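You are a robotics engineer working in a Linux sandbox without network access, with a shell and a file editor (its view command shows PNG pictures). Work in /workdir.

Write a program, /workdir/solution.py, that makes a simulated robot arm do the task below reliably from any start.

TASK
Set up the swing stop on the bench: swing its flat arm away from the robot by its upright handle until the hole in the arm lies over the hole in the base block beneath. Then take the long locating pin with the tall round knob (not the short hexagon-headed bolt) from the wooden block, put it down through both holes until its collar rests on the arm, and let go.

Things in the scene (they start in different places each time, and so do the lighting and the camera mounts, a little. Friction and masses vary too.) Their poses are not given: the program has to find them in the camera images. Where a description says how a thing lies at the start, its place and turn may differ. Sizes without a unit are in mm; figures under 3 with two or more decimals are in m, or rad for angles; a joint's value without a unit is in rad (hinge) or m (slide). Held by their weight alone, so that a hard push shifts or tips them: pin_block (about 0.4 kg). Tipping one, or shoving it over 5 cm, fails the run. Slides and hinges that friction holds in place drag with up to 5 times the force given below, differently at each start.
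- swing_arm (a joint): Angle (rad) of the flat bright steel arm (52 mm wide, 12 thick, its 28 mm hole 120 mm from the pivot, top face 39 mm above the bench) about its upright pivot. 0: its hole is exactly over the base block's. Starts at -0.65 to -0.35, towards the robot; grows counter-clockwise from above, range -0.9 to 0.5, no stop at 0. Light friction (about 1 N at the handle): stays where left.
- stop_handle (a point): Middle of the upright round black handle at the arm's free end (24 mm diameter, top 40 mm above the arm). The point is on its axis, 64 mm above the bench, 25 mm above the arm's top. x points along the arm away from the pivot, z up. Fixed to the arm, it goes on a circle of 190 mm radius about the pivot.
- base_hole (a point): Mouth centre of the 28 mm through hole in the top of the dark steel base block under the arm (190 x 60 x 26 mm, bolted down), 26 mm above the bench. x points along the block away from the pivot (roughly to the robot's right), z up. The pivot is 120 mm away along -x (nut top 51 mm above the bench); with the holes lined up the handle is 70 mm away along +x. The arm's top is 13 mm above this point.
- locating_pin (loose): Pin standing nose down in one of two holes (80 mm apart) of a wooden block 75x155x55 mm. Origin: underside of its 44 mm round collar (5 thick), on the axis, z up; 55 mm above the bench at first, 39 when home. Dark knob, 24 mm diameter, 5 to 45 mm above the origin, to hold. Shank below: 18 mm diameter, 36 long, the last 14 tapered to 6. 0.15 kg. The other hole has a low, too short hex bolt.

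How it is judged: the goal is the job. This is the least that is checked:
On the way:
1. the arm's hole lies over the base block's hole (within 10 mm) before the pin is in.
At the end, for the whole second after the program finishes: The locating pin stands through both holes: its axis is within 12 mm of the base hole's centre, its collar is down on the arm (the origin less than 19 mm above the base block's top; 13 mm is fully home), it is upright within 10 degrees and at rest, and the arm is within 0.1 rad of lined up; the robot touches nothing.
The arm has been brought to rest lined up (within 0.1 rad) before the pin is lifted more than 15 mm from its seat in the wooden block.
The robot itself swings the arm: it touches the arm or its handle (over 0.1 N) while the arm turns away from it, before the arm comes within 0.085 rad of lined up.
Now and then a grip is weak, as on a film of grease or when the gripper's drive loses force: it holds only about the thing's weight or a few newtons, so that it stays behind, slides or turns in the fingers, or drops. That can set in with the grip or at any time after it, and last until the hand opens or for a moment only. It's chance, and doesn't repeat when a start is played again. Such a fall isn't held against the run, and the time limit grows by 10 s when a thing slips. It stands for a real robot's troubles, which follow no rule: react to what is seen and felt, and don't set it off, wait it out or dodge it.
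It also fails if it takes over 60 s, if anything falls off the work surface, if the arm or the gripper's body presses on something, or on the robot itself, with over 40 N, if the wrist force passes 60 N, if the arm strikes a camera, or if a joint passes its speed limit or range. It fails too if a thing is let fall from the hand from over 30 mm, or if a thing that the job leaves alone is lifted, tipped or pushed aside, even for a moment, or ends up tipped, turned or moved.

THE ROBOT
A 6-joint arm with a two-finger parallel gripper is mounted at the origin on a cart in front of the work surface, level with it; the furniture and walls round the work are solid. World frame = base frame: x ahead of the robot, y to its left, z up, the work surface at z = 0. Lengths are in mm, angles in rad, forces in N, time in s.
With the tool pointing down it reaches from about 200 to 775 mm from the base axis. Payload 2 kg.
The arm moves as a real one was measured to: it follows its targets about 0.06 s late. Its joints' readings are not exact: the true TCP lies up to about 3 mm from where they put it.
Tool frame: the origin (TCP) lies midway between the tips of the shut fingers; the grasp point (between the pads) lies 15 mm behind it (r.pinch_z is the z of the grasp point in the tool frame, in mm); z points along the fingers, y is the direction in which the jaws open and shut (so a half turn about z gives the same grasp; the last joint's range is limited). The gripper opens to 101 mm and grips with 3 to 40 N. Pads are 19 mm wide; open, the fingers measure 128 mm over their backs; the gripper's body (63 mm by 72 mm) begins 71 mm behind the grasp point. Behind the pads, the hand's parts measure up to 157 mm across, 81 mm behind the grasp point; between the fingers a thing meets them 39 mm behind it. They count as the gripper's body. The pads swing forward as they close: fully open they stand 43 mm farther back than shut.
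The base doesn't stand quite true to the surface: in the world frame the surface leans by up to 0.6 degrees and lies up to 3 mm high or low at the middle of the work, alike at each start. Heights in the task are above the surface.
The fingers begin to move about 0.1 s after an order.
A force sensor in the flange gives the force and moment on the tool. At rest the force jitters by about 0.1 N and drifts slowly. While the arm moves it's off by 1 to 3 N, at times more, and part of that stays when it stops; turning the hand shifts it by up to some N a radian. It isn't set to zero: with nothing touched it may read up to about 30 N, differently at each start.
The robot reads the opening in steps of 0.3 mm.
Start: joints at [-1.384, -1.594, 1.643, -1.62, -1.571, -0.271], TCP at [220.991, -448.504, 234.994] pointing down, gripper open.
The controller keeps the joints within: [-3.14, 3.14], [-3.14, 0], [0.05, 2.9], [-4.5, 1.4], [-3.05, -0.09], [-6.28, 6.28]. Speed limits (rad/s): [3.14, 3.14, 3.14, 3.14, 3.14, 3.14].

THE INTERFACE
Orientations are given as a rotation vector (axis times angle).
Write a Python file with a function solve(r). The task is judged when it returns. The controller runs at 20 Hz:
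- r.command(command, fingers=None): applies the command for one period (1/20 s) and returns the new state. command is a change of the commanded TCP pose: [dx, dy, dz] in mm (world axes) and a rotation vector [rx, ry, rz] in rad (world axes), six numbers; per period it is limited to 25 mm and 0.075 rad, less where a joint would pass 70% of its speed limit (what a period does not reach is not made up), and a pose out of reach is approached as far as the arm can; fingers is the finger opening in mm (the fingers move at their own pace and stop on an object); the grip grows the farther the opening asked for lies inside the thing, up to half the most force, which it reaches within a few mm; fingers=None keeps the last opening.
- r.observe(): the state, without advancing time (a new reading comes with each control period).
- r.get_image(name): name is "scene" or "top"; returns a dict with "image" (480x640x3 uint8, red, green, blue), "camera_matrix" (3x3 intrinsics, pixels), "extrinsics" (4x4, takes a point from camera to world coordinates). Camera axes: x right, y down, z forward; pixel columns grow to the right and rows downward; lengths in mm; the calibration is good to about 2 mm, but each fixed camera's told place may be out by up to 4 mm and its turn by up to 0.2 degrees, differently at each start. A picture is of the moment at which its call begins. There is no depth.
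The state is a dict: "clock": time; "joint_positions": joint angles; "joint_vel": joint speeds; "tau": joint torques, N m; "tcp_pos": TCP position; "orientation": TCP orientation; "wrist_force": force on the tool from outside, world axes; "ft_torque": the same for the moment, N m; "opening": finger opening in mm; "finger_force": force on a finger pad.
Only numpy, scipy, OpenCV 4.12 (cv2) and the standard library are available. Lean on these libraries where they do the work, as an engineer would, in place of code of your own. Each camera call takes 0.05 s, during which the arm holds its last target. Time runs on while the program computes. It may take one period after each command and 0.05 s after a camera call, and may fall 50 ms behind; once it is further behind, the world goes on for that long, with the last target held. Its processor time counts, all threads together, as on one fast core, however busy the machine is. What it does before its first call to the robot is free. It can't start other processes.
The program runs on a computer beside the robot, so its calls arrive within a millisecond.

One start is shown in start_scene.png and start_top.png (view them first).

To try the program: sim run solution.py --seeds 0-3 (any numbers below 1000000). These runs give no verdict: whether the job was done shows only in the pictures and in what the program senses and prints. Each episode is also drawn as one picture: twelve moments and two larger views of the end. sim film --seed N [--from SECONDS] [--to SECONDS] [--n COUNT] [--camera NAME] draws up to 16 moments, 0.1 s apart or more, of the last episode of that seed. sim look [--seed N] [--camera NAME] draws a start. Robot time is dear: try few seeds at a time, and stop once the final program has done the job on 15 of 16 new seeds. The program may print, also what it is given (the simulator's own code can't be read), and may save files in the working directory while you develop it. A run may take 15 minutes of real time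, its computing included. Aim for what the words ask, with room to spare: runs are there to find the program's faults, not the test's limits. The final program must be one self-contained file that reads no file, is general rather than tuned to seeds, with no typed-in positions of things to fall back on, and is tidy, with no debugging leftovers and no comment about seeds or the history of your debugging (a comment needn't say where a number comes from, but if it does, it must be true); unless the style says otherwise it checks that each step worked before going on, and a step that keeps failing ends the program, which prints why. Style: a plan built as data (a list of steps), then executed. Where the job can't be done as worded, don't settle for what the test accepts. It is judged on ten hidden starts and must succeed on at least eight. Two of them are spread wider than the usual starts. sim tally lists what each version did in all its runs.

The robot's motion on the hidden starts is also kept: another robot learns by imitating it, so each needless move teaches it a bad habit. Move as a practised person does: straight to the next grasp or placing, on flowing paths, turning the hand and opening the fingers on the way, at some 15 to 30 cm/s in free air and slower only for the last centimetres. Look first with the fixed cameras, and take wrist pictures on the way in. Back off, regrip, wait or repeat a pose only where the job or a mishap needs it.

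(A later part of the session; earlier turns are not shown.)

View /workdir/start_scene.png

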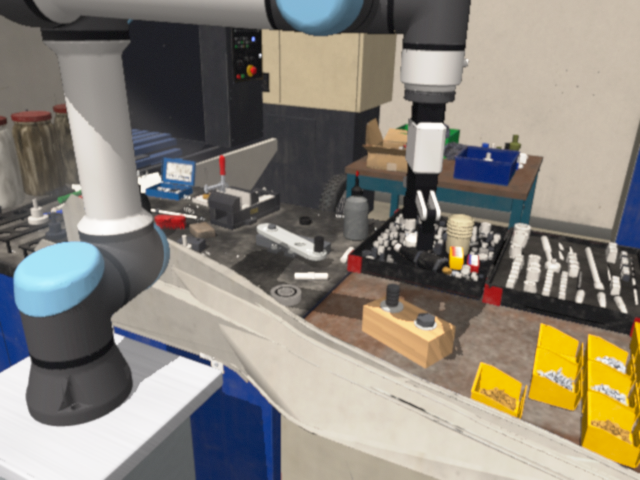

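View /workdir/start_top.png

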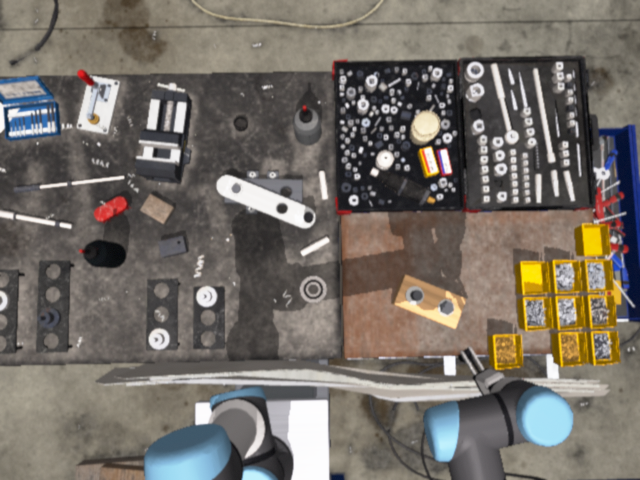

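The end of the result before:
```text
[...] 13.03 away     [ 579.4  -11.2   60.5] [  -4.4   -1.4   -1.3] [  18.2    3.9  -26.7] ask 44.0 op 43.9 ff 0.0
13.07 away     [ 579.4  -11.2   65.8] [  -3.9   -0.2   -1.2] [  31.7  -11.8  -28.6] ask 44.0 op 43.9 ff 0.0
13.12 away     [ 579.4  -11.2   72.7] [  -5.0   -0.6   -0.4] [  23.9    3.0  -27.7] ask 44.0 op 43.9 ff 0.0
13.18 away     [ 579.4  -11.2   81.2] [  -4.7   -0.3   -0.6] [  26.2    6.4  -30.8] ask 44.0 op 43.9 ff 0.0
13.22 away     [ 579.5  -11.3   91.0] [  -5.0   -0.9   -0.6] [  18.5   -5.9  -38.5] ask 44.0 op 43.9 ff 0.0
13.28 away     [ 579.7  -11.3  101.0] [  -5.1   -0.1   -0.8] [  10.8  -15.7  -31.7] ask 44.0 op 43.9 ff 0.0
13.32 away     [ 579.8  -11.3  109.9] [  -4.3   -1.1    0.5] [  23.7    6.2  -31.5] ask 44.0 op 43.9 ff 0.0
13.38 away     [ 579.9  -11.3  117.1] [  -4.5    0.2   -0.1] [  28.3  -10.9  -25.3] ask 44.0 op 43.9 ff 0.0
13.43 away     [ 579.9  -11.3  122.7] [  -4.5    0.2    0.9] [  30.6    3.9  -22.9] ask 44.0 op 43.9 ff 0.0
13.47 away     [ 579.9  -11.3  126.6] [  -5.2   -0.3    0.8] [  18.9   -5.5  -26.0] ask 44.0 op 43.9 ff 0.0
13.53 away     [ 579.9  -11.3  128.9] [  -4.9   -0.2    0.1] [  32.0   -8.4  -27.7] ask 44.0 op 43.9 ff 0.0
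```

View /workdir/pics/film_13_0.png

```bash
cd /workdir; cat > ims.py <<'E'
import pickle,sys,glob,numpy as np,cv2
fn=sys.argv[1] if sys.argv[1].endswith('pkl') else sorted(glob.glob('data/run*'))[int(sys.argv[1])]
log,ims=pickle.load(open(fn,'rb'))
o=[]
for d in ims[2:][-12:]:
    im=d['image'][:,:,::-1]; im=im[120:360,180:520] if d['name']=='top' else im[120:360,170:510]
    im=cv2.resize(im,None,fx=1.9,fy=1.9,interpolation=cv2.INTER_CUBIC);cv2.putText(im,'%s %.1f'%(d['tag'],d['state']['clock']),(5,20),0,.7,(0,255,0),2);o.append(im)
while len(o)%3:o.append(o[0]*0)
cv2.imwrite('z1.png',np.vstack([np.hstack(o[i:i+3]) for i in range(0,len(o),3)]))
E
python3 ims.py -1
```

View /workdir/z1.png

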